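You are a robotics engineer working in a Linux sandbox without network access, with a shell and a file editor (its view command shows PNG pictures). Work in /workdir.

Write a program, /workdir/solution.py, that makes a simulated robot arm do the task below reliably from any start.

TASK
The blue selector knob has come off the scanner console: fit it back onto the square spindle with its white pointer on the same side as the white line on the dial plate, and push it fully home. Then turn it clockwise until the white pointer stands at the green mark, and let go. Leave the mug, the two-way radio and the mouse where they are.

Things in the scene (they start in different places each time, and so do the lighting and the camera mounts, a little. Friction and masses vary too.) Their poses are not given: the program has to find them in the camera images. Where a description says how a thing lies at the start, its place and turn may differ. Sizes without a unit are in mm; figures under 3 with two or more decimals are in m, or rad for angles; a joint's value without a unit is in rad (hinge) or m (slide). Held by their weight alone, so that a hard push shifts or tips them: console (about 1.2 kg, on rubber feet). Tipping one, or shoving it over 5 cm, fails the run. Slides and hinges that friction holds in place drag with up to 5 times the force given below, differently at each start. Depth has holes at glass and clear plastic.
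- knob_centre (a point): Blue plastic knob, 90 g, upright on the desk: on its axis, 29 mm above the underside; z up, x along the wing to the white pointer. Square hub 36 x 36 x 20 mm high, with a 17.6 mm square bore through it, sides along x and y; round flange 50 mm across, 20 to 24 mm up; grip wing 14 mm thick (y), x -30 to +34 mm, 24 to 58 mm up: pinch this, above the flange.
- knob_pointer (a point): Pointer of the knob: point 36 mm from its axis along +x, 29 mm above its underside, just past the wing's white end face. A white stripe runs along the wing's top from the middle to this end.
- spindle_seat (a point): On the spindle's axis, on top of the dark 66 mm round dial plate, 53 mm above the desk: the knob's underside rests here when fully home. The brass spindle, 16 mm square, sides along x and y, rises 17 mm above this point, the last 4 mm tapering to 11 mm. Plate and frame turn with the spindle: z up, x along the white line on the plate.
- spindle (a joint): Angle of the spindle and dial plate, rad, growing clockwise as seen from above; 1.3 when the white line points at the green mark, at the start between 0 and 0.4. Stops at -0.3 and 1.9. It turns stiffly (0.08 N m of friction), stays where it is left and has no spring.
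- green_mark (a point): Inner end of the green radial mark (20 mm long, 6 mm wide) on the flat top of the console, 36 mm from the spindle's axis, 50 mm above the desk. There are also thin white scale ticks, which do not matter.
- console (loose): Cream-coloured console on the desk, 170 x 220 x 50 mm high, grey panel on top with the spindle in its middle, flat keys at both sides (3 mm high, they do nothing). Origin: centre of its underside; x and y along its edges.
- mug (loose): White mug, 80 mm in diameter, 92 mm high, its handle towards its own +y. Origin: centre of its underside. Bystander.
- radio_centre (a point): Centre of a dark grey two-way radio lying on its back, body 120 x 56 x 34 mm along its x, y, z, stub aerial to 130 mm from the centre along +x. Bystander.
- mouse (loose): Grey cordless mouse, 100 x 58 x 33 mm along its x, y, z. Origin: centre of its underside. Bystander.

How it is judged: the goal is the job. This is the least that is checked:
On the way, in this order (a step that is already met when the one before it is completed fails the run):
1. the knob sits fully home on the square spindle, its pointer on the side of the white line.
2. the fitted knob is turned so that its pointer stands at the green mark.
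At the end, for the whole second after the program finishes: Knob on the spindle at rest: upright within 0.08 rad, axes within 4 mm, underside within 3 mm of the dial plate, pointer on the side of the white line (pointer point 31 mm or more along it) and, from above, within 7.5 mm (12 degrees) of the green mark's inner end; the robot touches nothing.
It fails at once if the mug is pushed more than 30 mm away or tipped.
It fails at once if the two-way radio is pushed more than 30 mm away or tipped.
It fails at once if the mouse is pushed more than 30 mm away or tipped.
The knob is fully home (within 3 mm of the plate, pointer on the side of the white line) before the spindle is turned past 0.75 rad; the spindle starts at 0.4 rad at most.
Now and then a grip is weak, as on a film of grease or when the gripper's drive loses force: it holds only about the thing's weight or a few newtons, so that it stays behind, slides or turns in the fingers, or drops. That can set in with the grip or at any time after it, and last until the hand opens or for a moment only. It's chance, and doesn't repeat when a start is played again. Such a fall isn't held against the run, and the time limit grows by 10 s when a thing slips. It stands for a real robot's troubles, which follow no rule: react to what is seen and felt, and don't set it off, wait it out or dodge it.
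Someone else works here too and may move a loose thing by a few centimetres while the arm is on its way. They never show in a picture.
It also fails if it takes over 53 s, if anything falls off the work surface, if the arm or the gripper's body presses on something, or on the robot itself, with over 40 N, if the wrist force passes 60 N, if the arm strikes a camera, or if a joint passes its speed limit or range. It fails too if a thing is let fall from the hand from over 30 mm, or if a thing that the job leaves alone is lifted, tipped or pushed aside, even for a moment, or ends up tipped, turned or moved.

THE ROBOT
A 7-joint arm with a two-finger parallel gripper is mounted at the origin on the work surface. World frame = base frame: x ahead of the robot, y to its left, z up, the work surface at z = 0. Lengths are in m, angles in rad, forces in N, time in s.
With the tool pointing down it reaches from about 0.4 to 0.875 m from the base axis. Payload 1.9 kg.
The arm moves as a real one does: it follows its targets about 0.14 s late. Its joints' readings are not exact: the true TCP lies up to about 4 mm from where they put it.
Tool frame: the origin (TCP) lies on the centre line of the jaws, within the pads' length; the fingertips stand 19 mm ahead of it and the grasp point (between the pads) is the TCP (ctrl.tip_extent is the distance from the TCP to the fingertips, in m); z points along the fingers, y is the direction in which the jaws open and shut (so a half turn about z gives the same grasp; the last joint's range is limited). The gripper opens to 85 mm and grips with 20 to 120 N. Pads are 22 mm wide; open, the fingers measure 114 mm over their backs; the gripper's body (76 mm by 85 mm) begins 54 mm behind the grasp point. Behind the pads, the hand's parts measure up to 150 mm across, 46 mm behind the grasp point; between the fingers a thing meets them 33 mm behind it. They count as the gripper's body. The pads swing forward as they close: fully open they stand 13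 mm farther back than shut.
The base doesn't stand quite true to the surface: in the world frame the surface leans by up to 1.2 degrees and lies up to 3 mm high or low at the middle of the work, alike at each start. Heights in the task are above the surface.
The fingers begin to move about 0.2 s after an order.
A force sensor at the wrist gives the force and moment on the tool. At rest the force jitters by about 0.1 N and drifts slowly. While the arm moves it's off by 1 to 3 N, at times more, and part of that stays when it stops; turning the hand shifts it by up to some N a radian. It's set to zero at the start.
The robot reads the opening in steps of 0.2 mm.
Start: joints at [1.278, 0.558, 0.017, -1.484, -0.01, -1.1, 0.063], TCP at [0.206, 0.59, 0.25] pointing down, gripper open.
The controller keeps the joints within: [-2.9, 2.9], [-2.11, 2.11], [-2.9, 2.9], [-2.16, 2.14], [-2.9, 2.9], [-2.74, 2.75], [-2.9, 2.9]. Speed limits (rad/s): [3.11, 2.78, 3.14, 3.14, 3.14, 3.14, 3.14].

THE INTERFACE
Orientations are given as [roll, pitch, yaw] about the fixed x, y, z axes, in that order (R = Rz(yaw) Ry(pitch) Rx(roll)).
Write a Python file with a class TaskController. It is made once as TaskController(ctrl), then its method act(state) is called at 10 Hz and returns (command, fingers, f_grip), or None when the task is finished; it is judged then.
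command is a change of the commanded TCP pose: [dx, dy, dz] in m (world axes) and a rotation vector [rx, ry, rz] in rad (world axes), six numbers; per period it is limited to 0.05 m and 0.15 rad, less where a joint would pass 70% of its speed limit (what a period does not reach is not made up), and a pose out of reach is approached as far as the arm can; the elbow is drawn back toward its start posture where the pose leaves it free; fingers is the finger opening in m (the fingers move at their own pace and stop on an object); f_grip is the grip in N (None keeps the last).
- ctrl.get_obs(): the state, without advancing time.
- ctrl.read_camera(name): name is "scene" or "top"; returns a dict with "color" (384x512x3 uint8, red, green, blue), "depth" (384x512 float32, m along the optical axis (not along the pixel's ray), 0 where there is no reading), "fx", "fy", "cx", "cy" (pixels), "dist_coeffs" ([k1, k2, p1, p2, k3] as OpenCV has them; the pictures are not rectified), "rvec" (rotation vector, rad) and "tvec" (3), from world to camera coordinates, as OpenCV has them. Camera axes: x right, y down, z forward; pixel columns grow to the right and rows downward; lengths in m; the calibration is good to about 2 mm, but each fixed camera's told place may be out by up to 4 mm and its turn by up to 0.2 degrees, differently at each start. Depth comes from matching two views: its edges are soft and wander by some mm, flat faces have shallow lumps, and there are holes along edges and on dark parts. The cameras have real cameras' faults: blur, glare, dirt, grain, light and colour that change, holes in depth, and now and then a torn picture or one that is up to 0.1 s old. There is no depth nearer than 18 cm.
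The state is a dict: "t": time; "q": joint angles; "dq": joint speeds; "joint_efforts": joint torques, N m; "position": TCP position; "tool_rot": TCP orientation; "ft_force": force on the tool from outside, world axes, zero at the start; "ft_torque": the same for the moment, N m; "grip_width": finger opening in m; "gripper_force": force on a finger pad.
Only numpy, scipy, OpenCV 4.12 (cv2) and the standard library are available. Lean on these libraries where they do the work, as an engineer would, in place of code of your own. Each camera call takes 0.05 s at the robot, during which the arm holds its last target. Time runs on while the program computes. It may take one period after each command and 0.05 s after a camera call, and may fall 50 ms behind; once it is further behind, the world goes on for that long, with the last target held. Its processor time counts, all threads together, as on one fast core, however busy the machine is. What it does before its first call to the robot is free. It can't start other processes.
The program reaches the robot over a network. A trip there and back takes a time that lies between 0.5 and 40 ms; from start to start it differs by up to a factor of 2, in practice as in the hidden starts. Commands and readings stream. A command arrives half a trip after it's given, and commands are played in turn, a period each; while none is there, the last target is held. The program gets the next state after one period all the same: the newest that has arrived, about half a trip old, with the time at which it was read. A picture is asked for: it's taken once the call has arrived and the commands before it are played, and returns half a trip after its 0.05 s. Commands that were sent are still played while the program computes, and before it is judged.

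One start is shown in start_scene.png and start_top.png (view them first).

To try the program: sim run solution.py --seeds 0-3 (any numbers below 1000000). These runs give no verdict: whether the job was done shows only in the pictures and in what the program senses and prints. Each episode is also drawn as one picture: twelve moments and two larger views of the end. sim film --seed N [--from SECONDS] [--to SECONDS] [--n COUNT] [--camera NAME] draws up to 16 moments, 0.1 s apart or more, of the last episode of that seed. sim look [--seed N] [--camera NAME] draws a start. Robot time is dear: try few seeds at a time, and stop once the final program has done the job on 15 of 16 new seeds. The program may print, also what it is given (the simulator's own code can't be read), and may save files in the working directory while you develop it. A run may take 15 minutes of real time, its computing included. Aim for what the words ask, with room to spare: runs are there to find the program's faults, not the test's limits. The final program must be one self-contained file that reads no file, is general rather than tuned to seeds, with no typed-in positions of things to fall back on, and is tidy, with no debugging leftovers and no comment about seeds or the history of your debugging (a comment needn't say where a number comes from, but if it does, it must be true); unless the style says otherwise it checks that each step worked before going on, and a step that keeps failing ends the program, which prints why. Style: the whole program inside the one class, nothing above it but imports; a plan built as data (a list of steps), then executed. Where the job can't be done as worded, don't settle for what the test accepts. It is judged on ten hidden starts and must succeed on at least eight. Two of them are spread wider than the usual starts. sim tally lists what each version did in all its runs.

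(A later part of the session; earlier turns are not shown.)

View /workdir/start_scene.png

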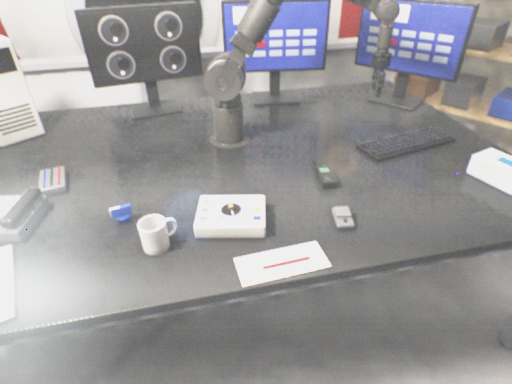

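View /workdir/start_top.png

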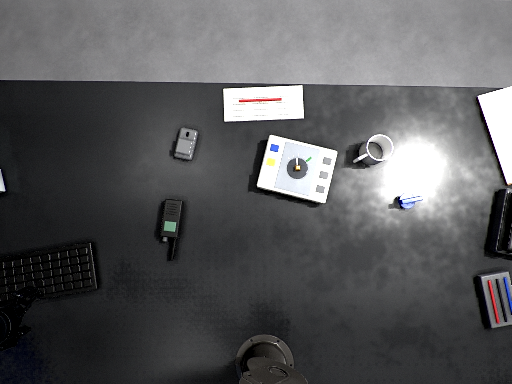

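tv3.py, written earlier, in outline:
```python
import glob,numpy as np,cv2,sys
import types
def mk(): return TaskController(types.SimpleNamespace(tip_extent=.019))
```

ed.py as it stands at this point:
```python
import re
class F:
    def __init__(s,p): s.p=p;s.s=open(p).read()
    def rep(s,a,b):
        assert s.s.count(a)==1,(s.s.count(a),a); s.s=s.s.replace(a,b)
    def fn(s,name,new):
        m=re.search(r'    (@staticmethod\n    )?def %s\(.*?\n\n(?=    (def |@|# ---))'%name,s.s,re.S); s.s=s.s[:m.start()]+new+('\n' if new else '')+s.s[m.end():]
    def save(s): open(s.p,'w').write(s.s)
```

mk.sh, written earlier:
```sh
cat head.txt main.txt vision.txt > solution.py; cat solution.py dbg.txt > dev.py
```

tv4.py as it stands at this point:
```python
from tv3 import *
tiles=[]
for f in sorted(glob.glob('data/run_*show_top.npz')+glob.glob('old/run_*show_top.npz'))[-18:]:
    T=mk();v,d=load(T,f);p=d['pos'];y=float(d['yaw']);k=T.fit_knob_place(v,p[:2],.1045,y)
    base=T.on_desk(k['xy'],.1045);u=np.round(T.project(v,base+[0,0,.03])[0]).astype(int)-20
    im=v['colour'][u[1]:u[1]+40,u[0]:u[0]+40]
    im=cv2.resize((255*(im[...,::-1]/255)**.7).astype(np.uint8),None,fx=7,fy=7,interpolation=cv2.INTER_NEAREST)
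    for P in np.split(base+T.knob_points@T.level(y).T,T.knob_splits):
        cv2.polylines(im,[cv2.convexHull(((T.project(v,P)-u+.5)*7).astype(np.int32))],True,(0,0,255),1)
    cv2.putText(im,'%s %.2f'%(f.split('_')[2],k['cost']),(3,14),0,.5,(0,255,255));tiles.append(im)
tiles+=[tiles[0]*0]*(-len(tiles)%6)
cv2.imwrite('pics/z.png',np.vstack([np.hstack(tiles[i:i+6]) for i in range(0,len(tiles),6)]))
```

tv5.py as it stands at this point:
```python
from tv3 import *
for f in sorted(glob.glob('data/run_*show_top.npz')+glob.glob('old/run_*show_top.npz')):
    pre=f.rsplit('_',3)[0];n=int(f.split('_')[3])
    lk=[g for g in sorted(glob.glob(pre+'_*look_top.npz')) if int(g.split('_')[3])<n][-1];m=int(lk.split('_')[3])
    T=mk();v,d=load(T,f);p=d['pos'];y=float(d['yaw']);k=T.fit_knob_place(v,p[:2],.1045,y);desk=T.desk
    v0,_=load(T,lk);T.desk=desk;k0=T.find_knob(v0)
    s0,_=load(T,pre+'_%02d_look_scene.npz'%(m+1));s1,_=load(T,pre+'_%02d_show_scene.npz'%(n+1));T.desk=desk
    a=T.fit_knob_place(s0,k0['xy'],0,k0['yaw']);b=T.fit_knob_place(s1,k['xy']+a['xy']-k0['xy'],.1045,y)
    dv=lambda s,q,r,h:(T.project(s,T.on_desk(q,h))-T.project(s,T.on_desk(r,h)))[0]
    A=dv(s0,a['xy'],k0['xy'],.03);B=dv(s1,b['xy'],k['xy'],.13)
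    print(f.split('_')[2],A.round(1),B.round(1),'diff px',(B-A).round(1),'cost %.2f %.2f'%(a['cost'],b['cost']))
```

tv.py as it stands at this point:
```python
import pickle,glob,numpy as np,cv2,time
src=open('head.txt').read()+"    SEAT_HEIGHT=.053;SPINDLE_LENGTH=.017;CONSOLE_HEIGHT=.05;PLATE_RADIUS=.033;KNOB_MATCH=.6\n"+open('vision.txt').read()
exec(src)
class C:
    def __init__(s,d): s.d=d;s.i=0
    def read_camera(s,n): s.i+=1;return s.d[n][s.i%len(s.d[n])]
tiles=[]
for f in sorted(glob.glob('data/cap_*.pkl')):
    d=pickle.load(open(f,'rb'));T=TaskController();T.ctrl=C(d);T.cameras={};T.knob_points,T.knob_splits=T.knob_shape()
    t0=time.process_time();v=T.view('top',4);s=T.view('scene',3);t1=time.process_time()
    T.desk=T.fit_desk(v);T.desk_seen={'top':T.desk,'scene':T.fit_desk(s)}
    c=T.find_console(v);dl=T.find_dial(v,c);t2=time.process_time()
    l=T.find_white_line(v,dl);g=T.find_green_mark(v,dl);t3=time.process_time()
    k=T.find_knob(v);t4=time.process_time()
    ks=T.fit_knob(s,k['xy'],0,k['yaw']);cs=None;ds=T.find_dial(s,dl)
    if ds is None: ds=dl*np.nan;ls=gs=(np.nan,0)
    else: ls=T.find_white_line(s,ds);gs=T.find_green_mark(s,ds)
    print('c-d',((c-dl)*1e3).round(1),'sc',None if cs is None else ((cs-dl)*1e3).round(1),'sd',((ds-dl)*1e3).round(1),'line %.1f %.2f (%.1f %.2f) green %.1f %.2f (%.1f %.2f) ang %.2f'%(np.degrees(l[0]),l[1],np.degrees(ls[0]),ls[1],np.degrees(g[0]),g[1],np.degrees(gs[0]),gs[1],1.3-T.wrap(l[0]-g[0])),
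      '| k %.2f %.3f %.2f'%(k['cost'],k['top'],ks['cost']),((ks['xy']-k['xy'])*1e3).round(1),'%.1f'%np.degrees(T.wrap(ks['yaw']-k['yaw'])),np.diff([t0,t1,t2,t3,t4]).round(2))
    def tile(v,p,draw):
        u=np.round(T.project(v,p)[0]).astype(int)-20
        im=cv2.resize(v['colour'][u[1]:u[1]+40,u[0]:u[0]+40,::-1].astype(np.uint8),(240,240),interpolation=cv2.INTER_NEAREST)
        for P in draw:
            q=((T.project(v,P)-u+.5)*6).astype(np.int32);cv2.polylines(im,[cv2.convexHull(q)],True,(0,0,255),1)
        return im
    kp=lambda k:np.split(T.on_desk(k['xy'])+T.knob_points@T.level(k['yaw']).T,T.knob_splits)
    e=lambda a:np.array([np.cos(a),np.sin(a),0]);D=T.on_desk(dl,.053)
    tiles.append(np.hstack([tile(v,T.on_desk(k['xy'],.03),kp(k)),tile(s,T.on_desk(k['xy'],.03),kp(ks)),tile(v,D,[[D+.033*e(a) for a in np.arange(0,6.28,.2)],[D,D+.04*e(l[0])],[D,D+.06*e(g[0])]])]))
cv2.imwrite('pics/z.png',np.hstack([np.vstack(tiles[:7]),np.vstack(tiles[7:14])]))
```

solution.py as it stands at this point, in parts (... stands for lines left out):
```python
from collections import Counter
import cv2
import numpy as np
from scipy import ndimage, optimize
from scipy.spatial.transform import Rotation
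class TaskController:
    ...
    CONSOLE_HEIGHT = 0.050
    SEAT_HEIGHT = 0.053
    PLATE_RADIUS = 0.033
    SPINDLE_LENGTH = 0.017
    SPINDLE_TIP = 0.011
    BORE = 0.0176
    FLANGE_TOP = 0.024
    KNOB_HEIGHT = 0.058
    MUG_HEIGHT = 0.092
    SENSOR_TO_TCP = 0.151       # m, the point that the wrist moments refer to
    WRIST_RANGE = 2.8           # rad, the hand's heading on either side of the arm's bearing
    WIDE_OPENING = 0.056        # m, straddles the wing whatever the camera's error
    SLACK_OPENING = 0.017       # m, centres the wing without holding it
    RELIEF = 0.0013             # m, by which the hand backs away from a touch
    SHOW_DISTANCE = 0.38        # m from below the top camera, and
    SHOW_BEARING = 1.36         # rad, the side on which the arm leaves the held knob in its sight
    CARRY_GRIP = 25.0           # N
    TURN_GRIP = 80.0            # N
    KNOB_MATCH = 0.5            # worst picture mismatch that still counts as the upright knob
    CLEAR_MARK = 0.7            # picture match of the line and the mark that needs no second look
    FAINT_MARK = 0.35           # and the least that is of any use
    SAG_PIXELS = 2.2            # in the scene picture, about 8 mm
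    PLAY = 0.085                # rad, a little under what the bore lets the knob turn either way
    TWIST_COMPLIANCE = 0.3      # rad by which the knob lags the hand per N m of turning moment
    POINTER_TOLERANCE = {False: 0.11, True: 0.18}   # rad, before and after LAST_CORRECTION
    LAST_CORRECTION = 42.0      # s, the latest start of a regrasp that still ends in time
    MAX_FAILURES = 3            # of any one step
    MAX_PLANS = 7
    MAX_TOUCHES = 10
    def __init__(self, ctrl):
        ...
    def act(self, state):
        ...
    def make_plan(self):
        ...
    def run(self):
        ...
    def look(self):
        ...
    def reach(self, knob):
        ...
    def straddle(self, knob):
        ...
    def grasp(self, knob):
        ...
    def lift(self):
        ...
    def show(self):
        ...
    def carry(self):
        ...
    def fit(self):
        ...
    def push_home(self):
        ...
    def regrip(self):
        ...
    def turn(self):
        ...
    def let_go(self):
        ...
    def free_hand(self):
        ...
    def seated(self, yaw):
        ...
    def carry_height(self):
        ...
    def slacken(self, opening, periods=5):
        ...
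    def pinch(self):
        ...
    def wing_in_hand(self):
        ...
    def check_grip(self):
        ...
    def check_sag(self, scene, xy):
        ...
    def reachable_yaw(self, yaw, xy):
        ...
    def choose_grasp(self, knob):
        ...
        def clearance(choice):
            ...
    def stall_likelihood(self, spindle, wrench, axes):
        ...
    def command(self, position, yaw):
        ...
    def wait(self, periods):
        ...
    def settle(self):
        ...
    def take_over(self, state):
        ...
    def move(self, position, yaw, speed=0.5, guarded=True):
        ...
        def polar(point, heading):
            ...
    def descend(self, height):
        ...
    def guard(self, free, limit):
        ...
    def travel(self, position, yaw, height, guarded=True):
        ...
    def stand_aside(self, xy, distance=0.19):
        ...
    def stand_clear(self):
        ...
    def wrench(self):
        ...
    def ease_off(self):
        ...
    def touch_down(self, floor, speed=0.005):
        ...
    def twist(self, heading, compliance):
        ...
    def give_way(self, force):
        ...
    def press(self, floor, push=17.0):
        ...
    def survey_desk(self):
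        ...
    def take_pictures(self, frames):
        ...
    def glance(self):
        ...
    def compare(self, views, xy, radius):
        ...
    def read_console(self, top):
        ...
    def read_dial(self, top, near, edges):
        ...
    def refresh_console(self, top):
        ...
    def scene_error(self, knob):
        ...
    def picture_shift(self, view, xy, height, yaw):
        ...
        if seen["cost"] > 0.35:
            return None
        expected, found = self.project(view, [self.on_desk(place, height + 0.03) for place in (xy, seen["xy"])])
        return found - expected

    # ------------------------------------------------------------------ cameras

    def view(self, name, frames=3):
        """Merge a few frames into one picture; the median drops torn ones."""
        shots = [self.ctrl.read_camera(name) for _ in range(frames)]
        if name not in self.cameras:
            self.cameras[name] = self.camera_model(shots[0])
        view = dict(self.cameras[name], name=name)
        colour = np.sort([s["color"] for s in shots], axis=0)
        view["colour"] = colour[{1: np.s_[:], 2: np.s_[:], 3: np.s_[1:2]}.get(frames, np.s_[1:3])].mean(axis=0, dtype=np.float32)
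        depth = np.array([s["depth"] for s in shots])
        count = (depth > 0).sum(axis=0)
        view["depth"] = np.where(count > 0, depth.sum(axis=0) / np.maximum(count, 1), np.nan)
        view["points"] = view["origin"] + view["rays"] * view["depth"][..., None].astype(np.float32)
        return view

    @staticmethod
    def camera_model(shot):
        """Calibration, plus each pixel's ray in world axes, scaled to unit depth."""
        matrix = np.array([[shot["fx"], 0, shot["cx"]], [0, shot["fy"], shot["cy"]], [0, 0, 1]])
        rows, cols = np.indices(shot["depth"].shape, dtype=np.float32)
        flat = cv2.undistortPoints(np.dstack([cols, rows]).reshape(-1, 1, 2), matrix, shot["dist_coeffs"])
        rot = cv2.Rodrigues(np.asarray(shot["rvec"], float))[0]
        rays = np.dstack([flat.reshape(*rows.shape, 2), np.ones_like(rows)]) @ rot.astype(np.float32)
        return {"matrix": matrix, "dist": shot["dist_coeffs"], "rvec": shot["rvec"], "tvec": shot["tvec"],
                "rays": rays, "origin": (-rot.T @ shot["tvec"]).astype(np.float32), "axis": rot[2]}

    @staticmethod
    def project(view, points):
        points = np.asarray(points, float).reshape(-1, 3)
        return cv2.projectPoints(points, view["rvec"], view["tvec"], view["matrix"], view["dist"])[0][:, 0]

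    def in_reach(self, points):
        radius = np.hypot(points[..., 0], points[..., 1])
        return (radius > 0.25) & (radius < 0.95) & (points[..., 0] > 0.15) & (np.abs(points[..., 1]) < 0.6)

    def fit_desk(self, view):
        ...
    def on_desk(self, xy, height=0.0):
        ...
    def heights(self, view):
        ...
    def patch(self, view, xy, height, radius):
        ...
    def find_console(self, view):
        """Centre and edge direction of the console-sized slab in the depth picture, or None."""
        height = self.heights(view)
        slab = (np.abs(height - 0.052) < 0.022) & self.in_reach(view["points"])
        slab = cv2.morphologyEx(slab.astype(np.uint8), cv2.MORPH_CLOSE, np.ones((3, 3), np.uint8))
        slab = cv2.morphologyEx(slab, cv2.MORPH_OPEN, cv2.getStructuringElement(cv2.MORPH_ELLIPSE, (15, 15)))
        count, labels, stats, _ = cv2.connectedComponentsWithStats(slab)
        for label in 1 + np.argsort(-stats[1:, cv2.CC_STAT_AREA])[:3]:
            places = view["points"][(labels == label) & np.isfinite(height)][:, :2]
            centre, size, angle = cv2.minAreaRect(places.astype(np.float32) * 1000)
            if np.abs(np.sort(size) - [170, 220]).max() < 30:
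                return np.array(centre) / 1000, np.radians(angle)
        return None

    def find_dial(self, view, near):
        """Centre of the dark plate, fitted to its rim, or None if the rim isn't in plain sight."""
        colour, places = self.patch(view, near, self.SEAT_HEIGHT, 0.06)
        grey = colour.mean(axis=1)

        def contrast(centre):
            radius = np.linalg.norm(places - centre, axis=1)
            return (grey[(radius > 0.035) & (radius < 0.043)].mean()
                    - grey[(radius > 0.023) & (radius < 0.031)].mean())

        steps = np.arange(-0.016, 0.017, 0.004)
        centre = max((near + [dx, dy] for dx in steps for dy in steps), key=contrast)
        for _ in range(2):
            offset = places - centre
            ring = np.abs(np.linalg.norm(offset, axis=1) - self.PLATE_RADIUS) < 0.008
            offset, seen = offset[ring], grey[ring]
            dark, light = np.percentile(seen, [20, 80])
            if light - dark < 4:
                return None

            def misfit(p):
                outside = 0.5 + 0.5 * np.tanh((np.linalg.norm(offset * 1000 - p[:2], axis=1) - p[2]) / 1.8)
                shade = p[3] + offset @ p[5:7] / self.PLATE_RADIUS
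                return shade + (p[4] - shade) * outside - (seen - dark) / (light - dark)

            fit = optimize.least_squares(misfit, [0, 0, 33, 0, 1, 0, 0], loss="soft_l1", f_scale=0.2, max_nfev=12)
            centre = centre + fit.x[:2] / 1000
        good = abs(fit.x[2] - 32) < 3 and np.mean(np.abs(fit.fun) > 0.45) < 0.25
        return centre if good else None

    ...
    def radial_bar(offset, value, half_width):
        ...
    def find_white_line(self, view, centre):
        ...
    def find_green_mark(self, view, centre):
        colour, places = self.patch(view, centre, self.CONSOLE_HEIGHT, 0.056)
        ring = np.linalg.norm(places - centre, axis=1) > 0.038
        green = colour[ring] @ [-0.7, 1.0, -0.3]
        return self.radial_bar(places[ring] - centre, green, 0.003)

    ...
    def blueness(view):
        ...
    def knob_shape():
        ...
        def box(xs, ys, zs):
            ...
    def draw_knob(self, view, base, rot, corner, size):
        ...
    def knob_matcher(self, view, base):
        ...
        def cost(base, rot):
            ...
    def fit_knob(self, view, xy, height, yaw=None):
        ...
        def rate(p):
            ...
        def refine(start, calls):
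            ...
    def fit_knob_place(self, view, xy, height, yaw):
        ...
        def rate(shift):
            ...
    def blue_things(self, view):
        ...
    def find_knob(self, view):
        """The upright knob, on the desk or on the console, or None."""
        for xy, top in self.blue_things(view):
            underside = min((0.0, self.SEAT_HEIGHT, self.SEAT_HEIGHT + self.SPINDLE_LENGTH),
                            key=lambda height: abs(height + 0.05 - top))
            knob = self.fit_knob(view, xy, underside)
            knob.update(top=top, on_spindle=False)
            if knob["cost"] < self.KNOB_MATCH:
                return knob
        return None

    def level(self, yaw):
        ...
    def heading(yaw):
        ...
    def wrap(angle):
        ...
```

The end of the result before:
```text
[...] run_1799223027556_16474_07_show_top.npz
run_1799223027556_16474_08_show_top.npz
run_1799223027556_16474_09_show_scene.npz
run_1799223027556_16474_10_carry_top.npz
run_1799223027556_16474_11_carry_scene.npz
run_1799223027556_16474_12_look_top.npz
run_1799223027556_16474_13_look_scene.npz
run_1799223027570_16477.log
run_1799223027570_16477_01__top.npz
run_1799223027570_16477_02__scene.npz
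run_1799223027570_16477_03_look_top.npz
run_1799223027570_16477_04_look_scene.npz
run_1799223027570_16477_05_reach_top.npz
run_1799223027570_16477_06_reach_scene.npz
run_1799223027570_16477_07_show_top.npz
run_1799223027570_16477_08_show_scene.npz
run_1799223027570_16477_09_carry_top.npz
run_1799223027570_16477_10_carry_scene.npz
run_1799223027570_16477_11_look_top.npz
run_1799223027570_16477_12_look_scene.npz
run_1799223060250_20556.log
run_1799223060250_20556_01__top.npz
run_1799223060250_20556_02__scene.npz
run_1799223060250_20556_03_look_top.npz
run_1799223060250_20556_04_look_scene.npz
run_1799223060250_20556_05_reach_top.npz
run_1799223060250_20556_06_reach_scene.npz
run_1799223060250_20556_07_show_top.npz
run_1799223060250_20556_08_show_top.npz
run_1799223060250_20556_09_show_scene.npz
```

```bash
cd /workdir; sed -n 275,356p solution.py; ls data | grep 20559; cat > t116.py <<'E'
from tv3 import *
import glob
fs=sorted(glob.glob('data/run_*20559*look_top.npz'))
for f in fs:
    T=mk();v,d=load(T,f);o=T.find_console(v);print(f,o)
    if o:
        c=T.find_dial(v,o[0]);print(c)
        if c is not None: print(T.find_white_line(v,c),T.find_green_mark(v,c))
h=np.nan_to_num(T.heights(v),nan=-.02)
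cv2.imwrite('pics/z.png',cv2.resize(np.hstack([v['colour'][...,::-1].astype(np.uint8),cv2.applyColorMap(np.clip((h+.02)/.13*255,0,255).astype(np.uint8),cv2.COLORMAP_JET)]),None,fx=1.7,fy=1.7))
E
python3 t116.py
```

View /workdir/pics/z.png

```text
        The hand arrives from above: after a move upwards the arm creeps up in the turn, and lifts the knob.
        """
        x, y, home = self.state["position"]
        for _ in range(self.MAX_FAILURES):
            yield from self.slacken(0.023, 3)
            yield from self.move([x, y, home + 0.009], self.yaw, guarded=False)
            yield from self.wait(2)
            yield from self.descend(home + 0.003)
            self.grip = self.TURN_GRIP
            yield from self.pinch()
            if self.state["gripper_force"] > 0.5 * self.TURN_GRIP:
                return
        raise RuntimeError("the grip stays weak")

    def turn(self):
        """Turn until the spindle itself is at the mark, then back until the knob is, unloaded within its play."""
        green = self.yaw + self.wrap(self.dial["green"] - self.yaw)
        yield from self.twist(green + np.sign(green - self.yaw) * self.PLAY, self.TWIST_COMPLIANCE)
        yield from self.twist(green, 0.0)

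    def let_go(self):
        """Let the knob settle between barely open pads, so that it isn't flicked round, then leave it."""
        yield from self.slacken(0.0148, 3)
        yield from self.slacken(0.04, 4)
        if self.state["grip_width"] < self.SLACK_OPENING:
            raise RuntimeError("the fingers don't open")
        yield from self.move(self.goal + [0, 0, 0.05], self.yaw, speed=0.2, guarded=False)

    def free_hand(self):
        """After a failed step: put a carried knob back, open the hand and draw it up."""
        if self.holding and self.wing_in_hand():
            underside = self.state["position"][2] - self.on_desk(self.goal, self.grip_height)[2]
            if not self.pushed_home and underside > self.SEAT_HEIGHT + 0.008:
                place, yaw = self.picked_at
                self.holding = False
                yield from self.travel(place + [0, 0, 0.028], yaw, self.carry_height(), guarded=False)
                yield from self.touch_down(place[2] - 0.005, 0.006)
        yield from self.slacken(max(self.opening, 0.034), 4)
        yield from self.move(self.goal + [0, 0, 0.04], self.yaw, speed=0.2, guarded=False)

    # ------------------------------------------------------------------ helpers of the steps

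    def seated(self, yaw):
        """Where the TCP will be when the knob is home."""
        xy = self.dial["xy"] - self.camera_error - self.grip_shift * self.heading(yaw)
        return self.on_desk(xy, self.SEAT_HEIGHT + self.grip_height)

    def carry_height(self):
        return self.MUG_HEIGHT + 0.012 + self.grip_height

    def slacken(self, opening, periods=5):
        self.holding, self.opening = False, opening
        yield from self.wait(periods)

    def pinch(self):
        self.opening = 0.0
        yield from self.wait(5)
        self.holding = True
        self.check_grip()

    def wing_in_hand(self):
        return 0.010 < self.state["grip_width"] < 0.0165

    def check_grip(self):
        if self.holding and not self.wing_in_hand():
            raise RuntimeError(f"the wing isn't held (opening {self.state['grip_width'] * 1000:.0f} mm)")

    def check_sag(self, scene, xy):
        """See from the side that the knob, held over xy, hasn't slid down in the fingers."""
        if self.knob["scene_error"] is None:
            return
        height = self.goal[2] - self.on_desk(xy, self.grip_height)[2]
        shift = self.picture_shift(scene, xy, height, self.yaw)
        if shift is not None and shift[1] - self.knob["scene_error"][1] > self.SAG_PIXELS:
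            raise RuntimeError("the knob has slid down in the fingers")

    def reachable_yaw(self, yaw, xy):
        """The nearest heading within the wrist's range; the closing pads turn the knob by the rest."""
        bearing = np.arctan2(xy[1], xy[0])
        return bearing + np.clip(self.wrap(yaw - bearing), -self.WRIST_RANGE, self.WRIST_RANGE)

    def choose_grasp(self, knob):
run_1799223060919_20559.log
run_1799223060919_20559_01__top.npz
run_1799223060919_20559_02__scene.npz
run_1799223060919_20559_03_look_top.npz
run_1799223060919_20559_04_look_scene.npz
run_1799223060919_20559_05_look_top.npz
run_1799223060919_20559_06_look_scene.npz
run_1799223060919_20559_07_look_top.npz
run_1799223060919_20559_08_look_scene.npz
run_1799223060919_20559_09_look_top.npz
run_1799223060919_20559_10_look_scene.npz
run_1799223060919_20559_11_look_top.npz
run_1799223060919_20559_12_look_scene.npz
run_1799223060919_20559_13_look_top.npz
run_1799223060919_20559_14_look_scene.npz
data/run_1799223060919_20559_03_look_top.npz (array([0.63017548, 0.04942029]), np.float64(0.240102780845842))
None
data/run_1799223060919_20559_05_look_top.npz (array([0.62863074, 0.04942552]), np.float64(0.25964582258365687))
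None
data/run_1799223060919_20559_07_look_top.npz (array([0.62963617, 0.04964197]), np.float64(0.24552689097227684))
None
data/run_1799223060919_20559_09_look_top.npz (array([0.62716028, 0.04827921]), np.float64(0.26082462090590997))
None
data/run_1799223060919_20559_11_look_top.npz (array([0.62767999, 0.05019061]), np.float64(0.24833306381289333))
None
data/run_1799223060919_20559_13_look_top.npz (array([0.62750415, 0.04881416]), np.float64(0.27192723962190946))
None
```

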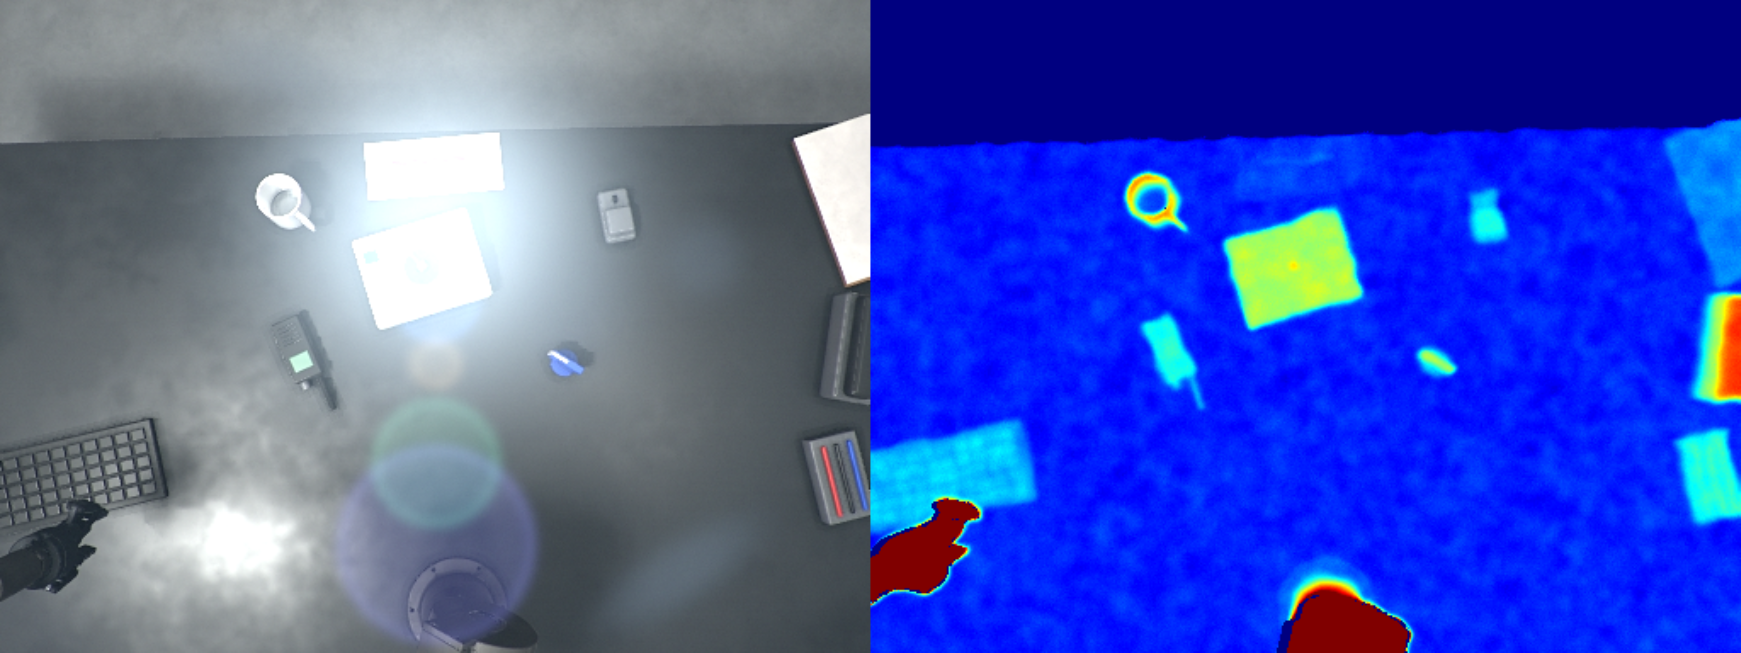

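```bash
cd /workdir; cat > t116.py <<'E'
from tv3 import *
import glob
tiles=[]
for n in ('03_look_top','13_look_top','04_look_scene','14_look_scene'):
    f=glob.glob('data/run_*20559_%s.npz'%n)[0]
    T=mk();v,d=load(T,f);o=T.find_console(v);print(f,o,v['origin'],v['matrix'][0,0])
    u=np.round(T.project(v,T.on_desk([.629,.049],.053))[0]).astype(int)-40
    im=v['colour'][u[1]:u[1]+80,u[0]:u[0]+80,::-1]
    if 'top' in n: im=np.clip((im-225)*8,0,255)
    tiles.append(cv2.resize(im.astype(np.uint8),None,fx=6,fy=6,interpolation=cv2.INTER_NEAREST))
    near=np.array([.629,.049])
    c=T.find_dial(v,o[0] if o else near);print(c)
    if c is not None: print(T.find_white_line(v,c),T.find_green_mark(v,c))
cv2.imwrite('pics/z.png',np.vstack([np.hstack(tiles[:2]),np.hstack(tiles[2:])]))
E
python3 t116.py
```

View /workdir/pics/z.png

```text
data/run_1799223060919_20559_03_look_top.npz (array([0.63017548, 0.04942029]), np.float64(0.240102780845842)) [0.46149594 0.04697751 1.1943324 ] 370.9653333333333
None
data/run_1799223060919_20559_13_look_top.npz (array([0.62750415, 0.04881416]), np.float64(0.27192723962190946)) [0.46149594 0.04697751 1.1943324 ] 370.9653333333333
None
data/run_1799223060919_20559_04_look_scene.npz (array([0.61705231, 0.05197507]), np.float64(0.30558761507445026)) [ 1.5726193  -0.18898383  0.7680276 ] 368.5973333333333
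[0.62825607 0.04908018]
(np.float64(0.9075712110370514), np.float64(0.43074784555366713)) (np.float64(5.8730329329609186), np.float64(0.7936124591902308))
data/run_1799223060919_20559_14_look_scene.npz None [ 1.5726193  -0.18898383  0.7680276 ] 368.5973333333333
[0.62842466 0.049108  ]
(np.float64(0.9075712110370514), np.float64(0.42007385074873055)) (np.float64(5.8730329329609186), np.float64(0.8129088620062598))
```

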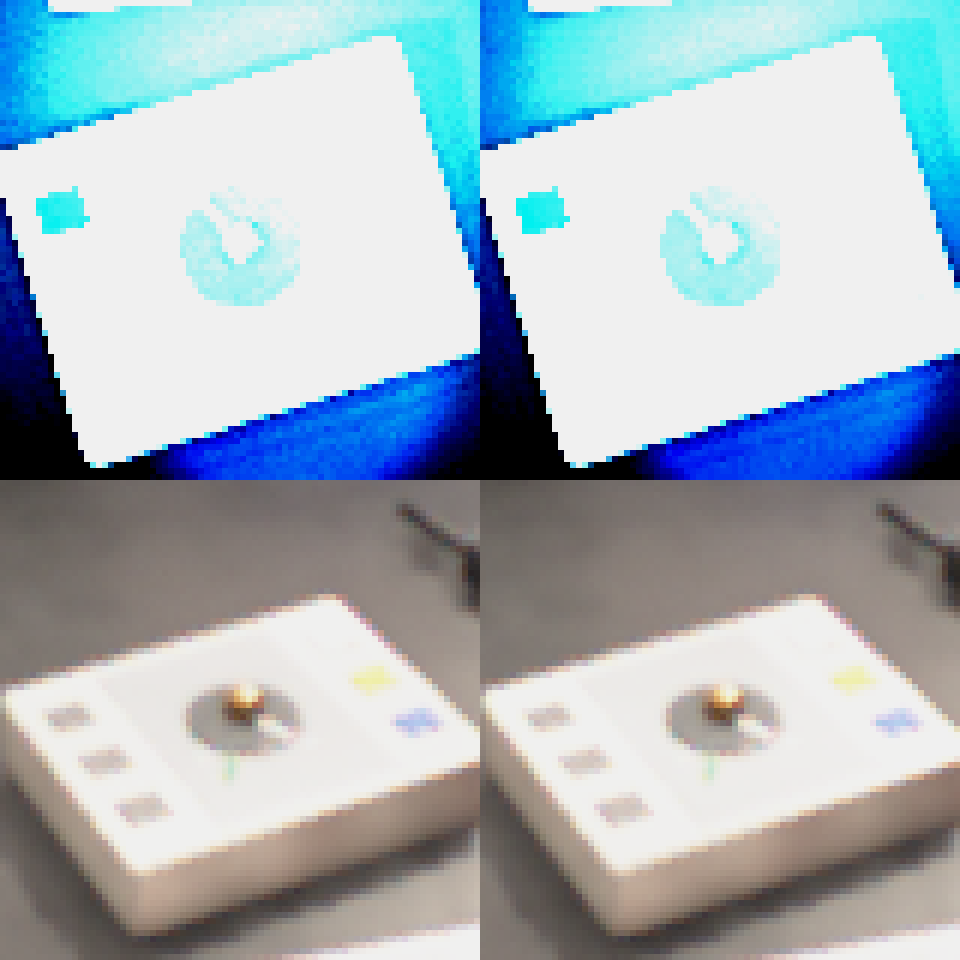

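```bash
cd /workdir; mv data/run_* old; ls old/*_03_look_top.npz | wc -l; cat > tv7.py <<'E'
from tv3 import *
import glob
def line2(T,view,centre):
    colour, places = T.patch(view, centre, T.SEAT_HEIGHT, 0.0305)
    off=places-centre
    d=view['origin']-T.on_desk(centre,T.SEAT_HEIGHT)
    lean=-d[:2]/d[2]*T.SPINDLE_LENGTH
    s=np.clip(off@lean/(lean@lean),0,1)
    ring=np.linalg.norm(off-s[:,None]*lean,axis=1)>0.015-0.005*s
    return T.radial_bar(off[ring],colour[ring,1:].mean(axis=1),0.002)
seen=set()
for f in sorted(glob.glob('old/*_03_look_top.npz')):
    T=mk();v,d=load(T,f);o=T.find_console(v)
    if o is None: print('no console',f);continue
    key=tuple(v['origin'].round(4))
    if key in seen: continue
    seen.add(key)
    try: s,_=load(mk(),f.replace('03_look_top','04_look_scene'))
    except Exception: continue
    a=T.read_dial(v,*o);c=T.find_dial(s,o[0])
    if c is None: print(f[-22:-16],'scene no dial',a and a['quality']);continue
    l,lm=line2(T,s,c);g,gm=T.find_green_mark(s,c)
    if a is None: print(f[-22:-16],'top none',np.degrees([l,g]),lm,gm);continue
    print(f[-22:-16],'q%.2f'%a['quality'],'near-top',((o[0]-a['xy'])*1e3).round(1),'scene-top',((c-a['xy'])*1e3).round(1),'line %.1f (%.2f) green %.1f (%.2f)'%(np.degrees(T.wrap(l-a['line'])),lm,np.degrees(T.wrap(g-a['green'])),gm),'L%.0f G%.0f'%(np.degrees(a['line']),np.degrees(a['green'])))
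E
python3 tv7.py
```

```text
40
13_818 q0.88 near-top [ 1.3 -1.8] scene-top [-3.1 -1.2] line 8.5 (0.64) green -1.5 (0.63) L28 G316
20_817 q0.90 near-top [ 0.6 -1.6] scene-top [ 4.3 -0.8] line -118.5 (0.29) green -2.0 (0.68) L10 G308
29_819 q0.93 near-top [0.4 1.3] scene-top [ 4.2 -0.7] line -119.0 (0.31) green -1.5 (0.59) L10 G318
30_816 q0.87 near-top [ 0.8 -0.1] scene-top [0.9 3.2] line 3.0 (0.70) green -1.0 (0.82) L22 G314
9_9391 q0.65 near-top [ 1. -1.] scene-top [ 9.4 -3.8] line 4.0 (0.75) green -3.5 (0.69) L18 G306
1_9392 q0.91 near-top [-1.1 -1.8] scene-top [11.4 -0. ] line 5.0 (0.64) green -5.0 (0.73) L28 G324
3_9393 q0.69 near-top [3.  0.4] scene-top [7.  2.8] line -103.0 (0.22) green -4.0 (0.50) L360 G309
5_9395 q0.92 near-top [ 2.8 -0.5] scene-top [-0.1  1. ] line 7.5 (0.63) green -2.0 (0.84) L30 G328
_16017 q0.95 near-top [ 1.4 -0.3] scene-top [9.2 0.5] line 8.5 (0.59) green -1.5 (0.80) L26 G332
_17725 q0.77 near-top [ 2.  -1.8] scene-top [-5.6  0.6] line 5.5 (0.66) green -1.0 (0.82) L31 G332
_26596 q0.94 near-top [ 2.1 -0.6] scene-top [ 3.4 -0.2] line 8.0 (0.61) green -2.5 (0.82) L33 G326
_26593 q0.94 near-top [-0.5 -2.4] scene-top [4.4 6.6] line 1.0 (0.76) green -2.5 (0.63) L0 G307
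_26595 q0.94 near-top [1.6 1.2] scene-top [-3.  -4.5] line 1.5 (0.73) green -2.0 (0.78) L14 G316
_32691 scene no dial 0.9145067595390277
79_423 q0.96 near-top [1.  3.1] scene-top [ 9.1 -0.9] line 5.0 (0.67) green -2.0 (0.65) L15 G310
2_2508 q0.59 near-top [0.2 1. ] scene-top [-9.5 -8.2] line 5.5 (0.59) green -1.5 (0.88) L27 G323
5_7707 q0.95 near-top [ 1.3 -0.7] scene-top [ 2.5 -0.2] line 0.5 (0.70) green -2.0 (0.77) L15 G322
_21871 q0.88 near-top [1.8 2.6] scene-top [7.4 2.6] line 7.5 (0.53) green -2.0 (0.89) L34 G331
_23153 q0.90 near-top [ 2.5 -1.5] scene-top [-0.5  3. ] line 5.0 (0.63) green -1.0 (0.87) L26 G318
_30751 q0.87 near-top [-0.4 -0.2] scene-top [16.8  1.3] line 13.0 (0.50) green -1.5 (0.77) L30 G322
_30745 q0.86 near-top [ 2.8 -0.4] scene-top [ 4.5 10.3] line 4.0 (0.65) green -2.0 (0.86) L16 G318
8_3685 q0.96 near-top [1.  0.2] scene-top [4.  4.7] line 2.5 (0.53) green -2.0 (0.78) L24 G328
9_3938 q0.92 near-top [ 1.8 -0.1] scene-top [ 5.6 -6.9] line 1.5 (0.76) green -2.0 (0.83) L18 G307
3_6180 scene no dial 0.8863002201563596
8_7676 q0.96 near-top [-0.7  0.6] scene-top [2.3 9.2] line 5.5 (0.70) green -1.0 (0.90) L31 G330
_20556 q0.85 near-top [2.2 0.1] scene-top [ 4.9 -6. ] line 10.0 (0.62) green -0.5 (0.83) L47 G334
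_20559 top none [ 52.  336.5] 0.5864075885171323 0.7935685717280867
```

```bash
cd /workdir; cat > tv8.py <<'E'
from tv3 import *
import glob,re
seen=set()
for f in sorted(glob.glob('old/*_look_top.npz')):
    T=mk();v,d=load(T,f)
    n=int(re.search(r'_(\d\d)_look',f).group(1))
    key=tuple(v['origin'].round(4))+(n>5,)
    if key in seen: continue
    seen.add(key)
    T2=mk()
    try: s,_=load(T2,f.replace('%02d_look_top'%n,'%02d_look_scene'%(n+1)))
    except Exception: continue
    a=T.find_knob(v);T2.KNOB_MATCH=9;b=T2.find_knob(s)
    if not a or not b: print(f[-22:-13],a,b);continue
    print(f[-22:-13],a['height'],b['height'],'top %.0f'%(b['top']*1e3),((b['xy']-a['xy'])*1e3).round(1),'yaw %.1f'%np.degrees(T.wrap(b['yaw']-a['yaw'])),'cost %.2f %.2f'%(a['cost'],b['cost']))
E
python3 tv8.py | sort -k2,2
```

```text
13_818_03 0.0 0.0 top 50 [-6.5 -0.3] yaw 1.7 cost 0.14 0.10
1_9392_03 0.0 0.0 top 46 [5.4 0.5] yaw -6.3 cost 0.13 0.09
1_9392_07 0.0 0.0 top 45 [4.7 0.9] yaw -2.2 cost 0.14 0.09
29_819_03 0.0 0.0 top 51 [-3.6 -0.8] yaw 0.5 cost 0.09 0.15
2_2508_03 0.0 0.0 top 49 [-14.9  -7.8] yaw 1.8 cost 0.08 0.08
2_2508_09 0.0 0.0 top 44 [-15.1  -6.8] yaw -0.2 cost 0.08 0.08
30_816_03 0.0 0.0 top 48 [-1.3  6.1] yaw 1.4 cost 0.10 0.07
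3_9393_03 0.0 0.0 top 52 [-2.9  3. ] yaw 0.6 cost 0.12 0.16
3_9393_07 0.0 0.0 top 50 [-1.6  3. ] yaw -0.7 cost 0.12 0.18
5_7707_03 0.0 0.0 top 45 [-4.6  3.3] yaw 0.8 cost 0.09 0.10
5_9395_03 0.0 0.0 top 48 [ 4.  -2.9] yaw 99.8 cost 0.09 0.27
79_423_03 0.0 0.0 top 50 [ 4.7 -1.2] yaw -1.6 cost 0.12 0.10
8_3685_03 0.0 0.0 top 46 [-2.3  3.7] yaw -1.6 cost 0.08 0.11
8_7676_03 0.0 0.0 top 50 [-0.4  9.2] yaw 1.8 cost 0.13 0.06
9_3938_03 0.0 0.0 top 47 [ 3.3 -5.7] yaw -1.4 cost 0.11 0.11
9_9391_03 0.0 0.0 top 49 [-1.  -5.7] yaw -3.3 cost 0.16 0.07
9_9391_09 0.0 0.0 top 49 [-1.8 -6.9] yaw -2.8 cost 0.32 0.07
_16017_03 0.0 0.0 top 51 [3.5 1.1] yaw 1.5 cost 0.09 0.10
_16017_07 0.0 0.0 top 52 [3.9 1.6] yaw 4.4 cost 0.10 0.10
_17725_03 0.0 0.0 top 47 [-8.   0.8] yaw -3.1 cost 0.12 0.07
_17725_07 0.0 0.0 top 48 [-8.6  1.1] yaw -2.1 cost 0.12 0.09
_20556_03 0.0 0.0 top 47 [ 2.5 -4.8] yaw 2.1 cost 0.16 0.07
_20559_03 0.0 0.0 top 48 [-3.4 -0.6] yaw -3.4 cost 0.10 0.09
_20559_07 0.0 0.0 top 48 [-3.2 -0.3] yaw -3.5 cost 0.10 0.09
_21871_03 0.0 0.0 top 46 [3.4 3.6] yaw 4.5 cost 0.10 0.12
_22547_01 0.0 0.0 top 49 [-2.9 -2.9] yaw 5.7 cost 0.12 0.09
_22548_01 0.0 0.0 top 50 [-7.6 -0.5] yaw 3.2 cost 0.10 0.11
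_22549_01 0.0 0.0 top 45 [-4.4  3.9] yaw 2.6 cost 0.11 0.09
_22551_01 0.0 0.0 top 43 [-9.3  4.7] yaw -1.7 cost 0.09 0.13
_23153_03 0.0 0.0 top 44 [-3.   3.4] yaw -1.2 cost 0.12 0.13
_23153_07 0.0 0.0 top 46 [-4.1  3. ] yaw 0.3 cost 0.12 0.13
_26593_03 0.0 0.0 top 46 [-0.8 10.3] yaw -2.0 cost 0.13 0.11
_26595_03 0.0 0.0 top 49 [-9.6 -4.4] yaw -2.8 cost 0.11 0.12
_26595_07 0.0 0.0 top 47 [-9.6 -3.5] yaw -2.7 cost 0.12 0.11
_26596_03 0.0 0.0 top 39 [-0.7 -0.7] yaw 1.5 cost 0.09 0.11
_30745_03 0.0 0.0 top 45 [-1.5 12. ] yaw -1.3 cost 0.10 0.07
_30751_03 0.0 0.0 top 48 [16.2 -3. ] yaw -3.1 cost 0.11 0.10
_32691_03 0.0 0.0 top 47 [ -3.7 -11.8] yaw -1.1 cost 0.09 0.11
_32691_07 0.0 0.0 top 43 [ -4.3 -12.7] yaw -0.0 cost 0.10 0.10
13_818_11 0.053 0.053 top 102 [-4.8 -2.2] yaw 0.7 cost 0.19 0.18
20_817_11 0.053 0.053 top 99 [-3.5  0.3] yaw 2.8 cost 0.09 0.13
29_819_11 0.053 0.053 top 101 [ 2.2 -0.8] yaw -4.9 cost 0.13 0.17
30_816_11 0.053 0.053 top 100 [-3.7  4.5] yaw -5.5 cost 0.09 0.12
5_7707_11 0.053 0.053 top 102 [ 0.7 -0.7] yaw -3.5 cost 0.11 0.12
5_9395_11 0.053 0.053 top 99 [-2.3  0.9] yaw 1.6 cost 0.10 0.13
79_423_11 0.053 0.053 top 99 [ 4.6 -0.9] yaw -1.5 cost 0.10 0.13
8_3685_11 0.053 0.053 top 100 [-1.6  5.1] yaw -0.6 cost 0.11 0.21
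8_7676_11 0.053 0.053 top 103 [-1.6 14.5] yaw 25.6 cost 0.08 0.24
9_3938_12 0.053 0.053 top 103 [ 2.7 -6.2] yaw 0.2 cost 0.10 0.09
_20556_12 0.053 0.053 top 101 [ 1.8 -5.2] yaw 0.7 cost 0.10 0.06
_21871_11 0.053 0.053 top 97 [3.3 3.7] yaw -178.0 cost 0.12 0.33
_22548_09 0.053 0.053 top 105 [-14.2   0.7] yaw -3.2 cost 0.08 0.17
_22549_13 0.053 0.053 top 99 [-2.9  2.1] yaw -2.6 cost 0.11 0.10
_22551_12 0.053 0.053 top 93 [-0.4 16.3] yaw 41.0 cost 0.10 0.25
_26593_11 0.053 0.053 top 103 [-2.2  6.5] yaw 0.7 cost 0.11 0.15
_26596_11 0.053 0.053 top 99 [-1.2  0.1] yaw -1.1 cost 0.10 0.20
_30745_12 0.053 0.053 top 103 [ 3.6 24. ] yaw 57.5 cost 0.10 0.25
_30751_12 0.053 0.053 top 102 [11.6  1.9] yaw 3.0 cost 0.09 0.15
20_817_03 {'xy': array([ 0.4911697 , -0.18519263]), 'yaw': np.float64(-0.03555342437408093), 'height': 0.0, 'cost': np.float64(0.0927004339347812), 'top': np.float64(0.047844131121449036), 'on_spindle': False} None
3_6180_03 {'xy': array([0.58847113, 0.31595721]), 'yaw': np.float64(2.1030662234299387), 'height': 0.0, 'cost': np.float64(0.11653046588374251), 'top': np.float64(0.047929508874470166), 'on_spindle': False} None
3_6180_12 {'xy': array([ 0.61532657, -0.12320505]), 'yaw': np.float64(-0.5731600245186872), 'height': 0.053, 'cost': np.float64(0.10042536187087851), 'top': np.float64(0.09872099857274383), 'on_spindle': False} None
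_22547_09 {'xy': array([0.62281592, 0.1287783 ]), 'yaw': np.float64(-0.27243098381004316), 'height': 0.053, 'cost': np.float64(0.13412068121185797), 'top': np.float64(0.10008241190600194), 'on_spindle': False} None
```

```bash
cd /workdir; cat > e1.py <<'E'
from ed import F
v=F('vision.txt')
v.rep('''        colour = np.sort([s["color"] for s in shots], axis=0)
        view["colour"] = colour[{1: np.s_[:], 2: np.s_[:], 3: np.s_[1:2]}.get(frames, np.s_[1:3])].mean(axis=0, dtype=np.float32)
''','''        colour = np.sort([s["color"] for s in shots], axis=0)
        view["colour"] = (colour[1:3] if frames > 3 else colour).mean(axis=0, dtype=np.float32)
''')
v.rep('''    def view(self, name, frames=3):
        """Merge a few frames into one picture; the median drops torn ones."""''','''    def view(self, name, frames):
        """Merge frames into one picture; given enough, it keeps darker ones, against glare and tears."""''')
v.rep("count, labels, stats, _ = cv2.connectedComponentsWithStats(slab)","_, labels, stats, _ = cv2.connectedComponentsWithStats(slab)")
v.rep('''        colour, places = self.patch(view, near, self.SEAT_HEIGHT, 0.06)
        grey = colour.mean(axis=1)
''','''        colour, places = self.patch(view, near, (self.CONSOLE_HEIGHT + self.SEAT_HEIGHT) / 2, 0.06)
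        grey = colour.mean(axis=1)
''')
v.rep('''            ring = np.abs(np.linalg.norm(offset, axis=1) - self.PLATE_RADIUS) < 0.008
''','''            ring = np.abs(np.linalg.norm(offset, axis=1) - self.PLATE_RADIUS) < 0.008
            ring &= self.beside_spindle(view, centre, places)
''')
v.rep('''    @staticmethod
    def radial_bar(offset, value, half_width):
        """Direction of the radial bar that best explains the values, and how well it does (0..1)."""
        angles = np.radians(np.arange(0, 360, 0.5))
''','''    def beside_spindle(self, view, centre, places):
        """Which places on the plate the spindle doesn't hide from the camera."""
        sight = self.on_desk(centre, self.SEAT_HEIGHT) - view["origin"]
        tip = -sight[:2] / sight[2] * self.SPINDLE_LENGTH
        share = np.clip((places - centre) @ tip / (tip @ tip + 1e-9), 0, 1)
        return np.linalg.norm(places - centre - np.outer(share, tip), axis=1) > 0.015 - 0.003 * share

    @staticmethod
    def radial_bar(offset, value, half_width, angles):
        """Direction of the radial bar that best explains the values, and how well it does (0..1)."""
''')
v.fn('find_white_line','''    def find_white_line(self, view, centre, green):
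        colour, places = self.patch(view, centre, self.SEAT_HEIGHT, 0.0305)
        ring = self.beside_spindle(view, centre, places)
        return self.radial_bar(places[ring] - centre, colour[ring, 1:].mean(axis=1), 0.002,
                               green + np.arange(0.5, 1.7, 0.008))

''')
v.rep("return self.radial_bar(places[ring] - centre, green, 0.003)","return self.radial_bar(places[ring] - centre, green, 0.003, np.arange(0, 2 * np.pi, 0.008))")
v.rep('''            knob.update(top=top, on_spindle=False)
            if knob["cost"] < self.KNOB_MATCH:
                return knob
''','''            if knob["cost"] < self.KNOB_MATCH:
                return dict(knob, on_spindle=False)
''')
v.save()
m=F('main.txt')
m.fn('read_dial','''    def read_dial(self, view, near):
        """The dial as one camera sees it; its quality is 0 if it can't be made out."""
        centre = self.find_dial(view, near)
        if centre is None:
            return {"quality": 0.0}
        green, green_match = self.find_green_mark(view, centre)
        line, line_match = self.find_white_line(view, centre, green)
        return {"xy": centre, "line": line, "green": green, "quality": min(line_match, green_match)}

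''')
m.save()
E
python3 e1.py; sh mk.sh; cat > tv7.py <<'E'
from tv3 import *
import glob
seen=set()
for f in sorted(glob.glob('old/*_03_look_top.npz')):
    T=mk();v,d=load(T,f);o=T.find_console(v)
    key=tuple(v['origin'].round(4))
    if key in seen: continue
    seen.add(key)
    try: s,_=load(mk(),f.replace('03_look_top','04_look_scene'))
    except Exception: continue
    a=T.read_dial(v,o[0]);b=T.read_dial(s,o[0])
    if not a['quality'] or not b['quality']: print(f[-22:-16],a,b);continue
    print(f[-22:-16],'q%.2f %.2f'%(a['quality'],b['quality']),'near-top',((o[0]-a['xy'])*1e3).round(1),'line %.1f green %.1f'%(np.degrees(T.wrap(b['line']-a['line'])),np.degrees(T.wrap(b['green']-a['green']))),'L%.0f G%.0f'%(np.degrees(a['line'])%360,np.degrees(a['green'])))
E
python3 tv7.py
```

```text
13_818 q0.88 0.67 near-top [ 1.1 -1.7] line 5.0 green 0.5 L29 G315
20_817 q0.90 0.21 near-top [ 0.4 -1.5] line 0.9 green -0.5 L10 G308
29_819 q0.91 0.09 near-top [0.3 1.2] line 6.0 green 0.0 L10 G319
30_816 q0.86 0.72 near-top [ 0.5 -0.1] line 2.8 green 0.0 L22 G314
9_9391 q0.55 0.65 near-top [ 1. -1.] line 0.5 green -1.4 L18 G306
1_9392 q0.90 0.70 near-top [-1.1 -1.7] line 0.0 green -3.2 L28 G324
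3_9393 q0.68 -0.07 near-top [2.8 0.5] line 23.8 green -4.1 L360 G309
5_9395 q0.93 0.66 near-top [ 2.6 -0.5] line 4.1 green -1.4 L30 G328
_16017 q0.95 0.66 near-top [ 1.2 -0.2] line 0.9 green -0.5 L27 G332
_17725 q0.75 0.64 near-top [ 1.8 -1.7] line 6.0 green -0.5 L31 G332
_26596 q0.94 0.66 near-top [ 2.  -0.5] line 3.2 green -0.9 L33 G325
_26593 q0.95 0.64 near-top [-0.7 -2.2] line 0.0 green -0.5 L1 G307
_26595 q0.93 0.73 near-top [1.4 1.1] line -1.4 green 0.5 L13 G315
_32691 {'xy': array([0.45752479, 0.00290971]), 'line': np.float64(6.828), 'green': np.float64(5.856), 'quality': np.float64(0.9191381647835369)} {'quality': 0.0}
79_423 q0.95 0.71 near-top [0.8 3.1] line 2.3 green -0.9 L15 G310
2_2508 q0.60 0.63 near-top [0.  0.9] line 5.5 green 0.5 L27 G323
5_7707 q0.95 0.61 near-top [ 1.2 -0.6] line -2.3 green -1.4 L15 G322
_21871 q0.88 0.54 near-top [1.6 2.5] line 6.0 green -1.4 L34 G331
_23153 q0.90 0.68 near-top [ 2.3 -1.6] line 2.3 green 0.0 L26 G318
_30751 q0.87 0.49 near-top [-0.5 -0. ] line -0.5 green 0.5 L31 G323
_30745 q0.86 0.69 near-top [ 2.5 -0.3] line 4.1 green -2.3 L17 G317
8_3685 q0.95 0.64 near-top [0.9 0.2] line -0.9 green -0.9 L24 G328
9_3938 q0.92 0.70 near-top [ 1.6 -0.2] line -1.4 green -0.9 L19 G307
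3_6180 {'xy': array([ 0.61296876, -0.12120859]), 'line': np.float64(6.836), 'green': np.float64(5.696), 'quality': np.float64(0.8961014242851961)} {'quality': 0.0}
8_7676 q0.96 0.68 near-top [-1.   0.6] line 2.3 green -0.5 L31 G330
_20556 q0.85 0.64 near-top [2.1 0.2] line 6.0 green 0.0 L47 G334
_20559 {'quality': 0.0} {'xy': array([0.62586045, 0.04973482]), 'line': np.float64(7.0280000000000005), 'green': np.float64(5.88), 'quality': np.float64(0.6081191927273125)}
```

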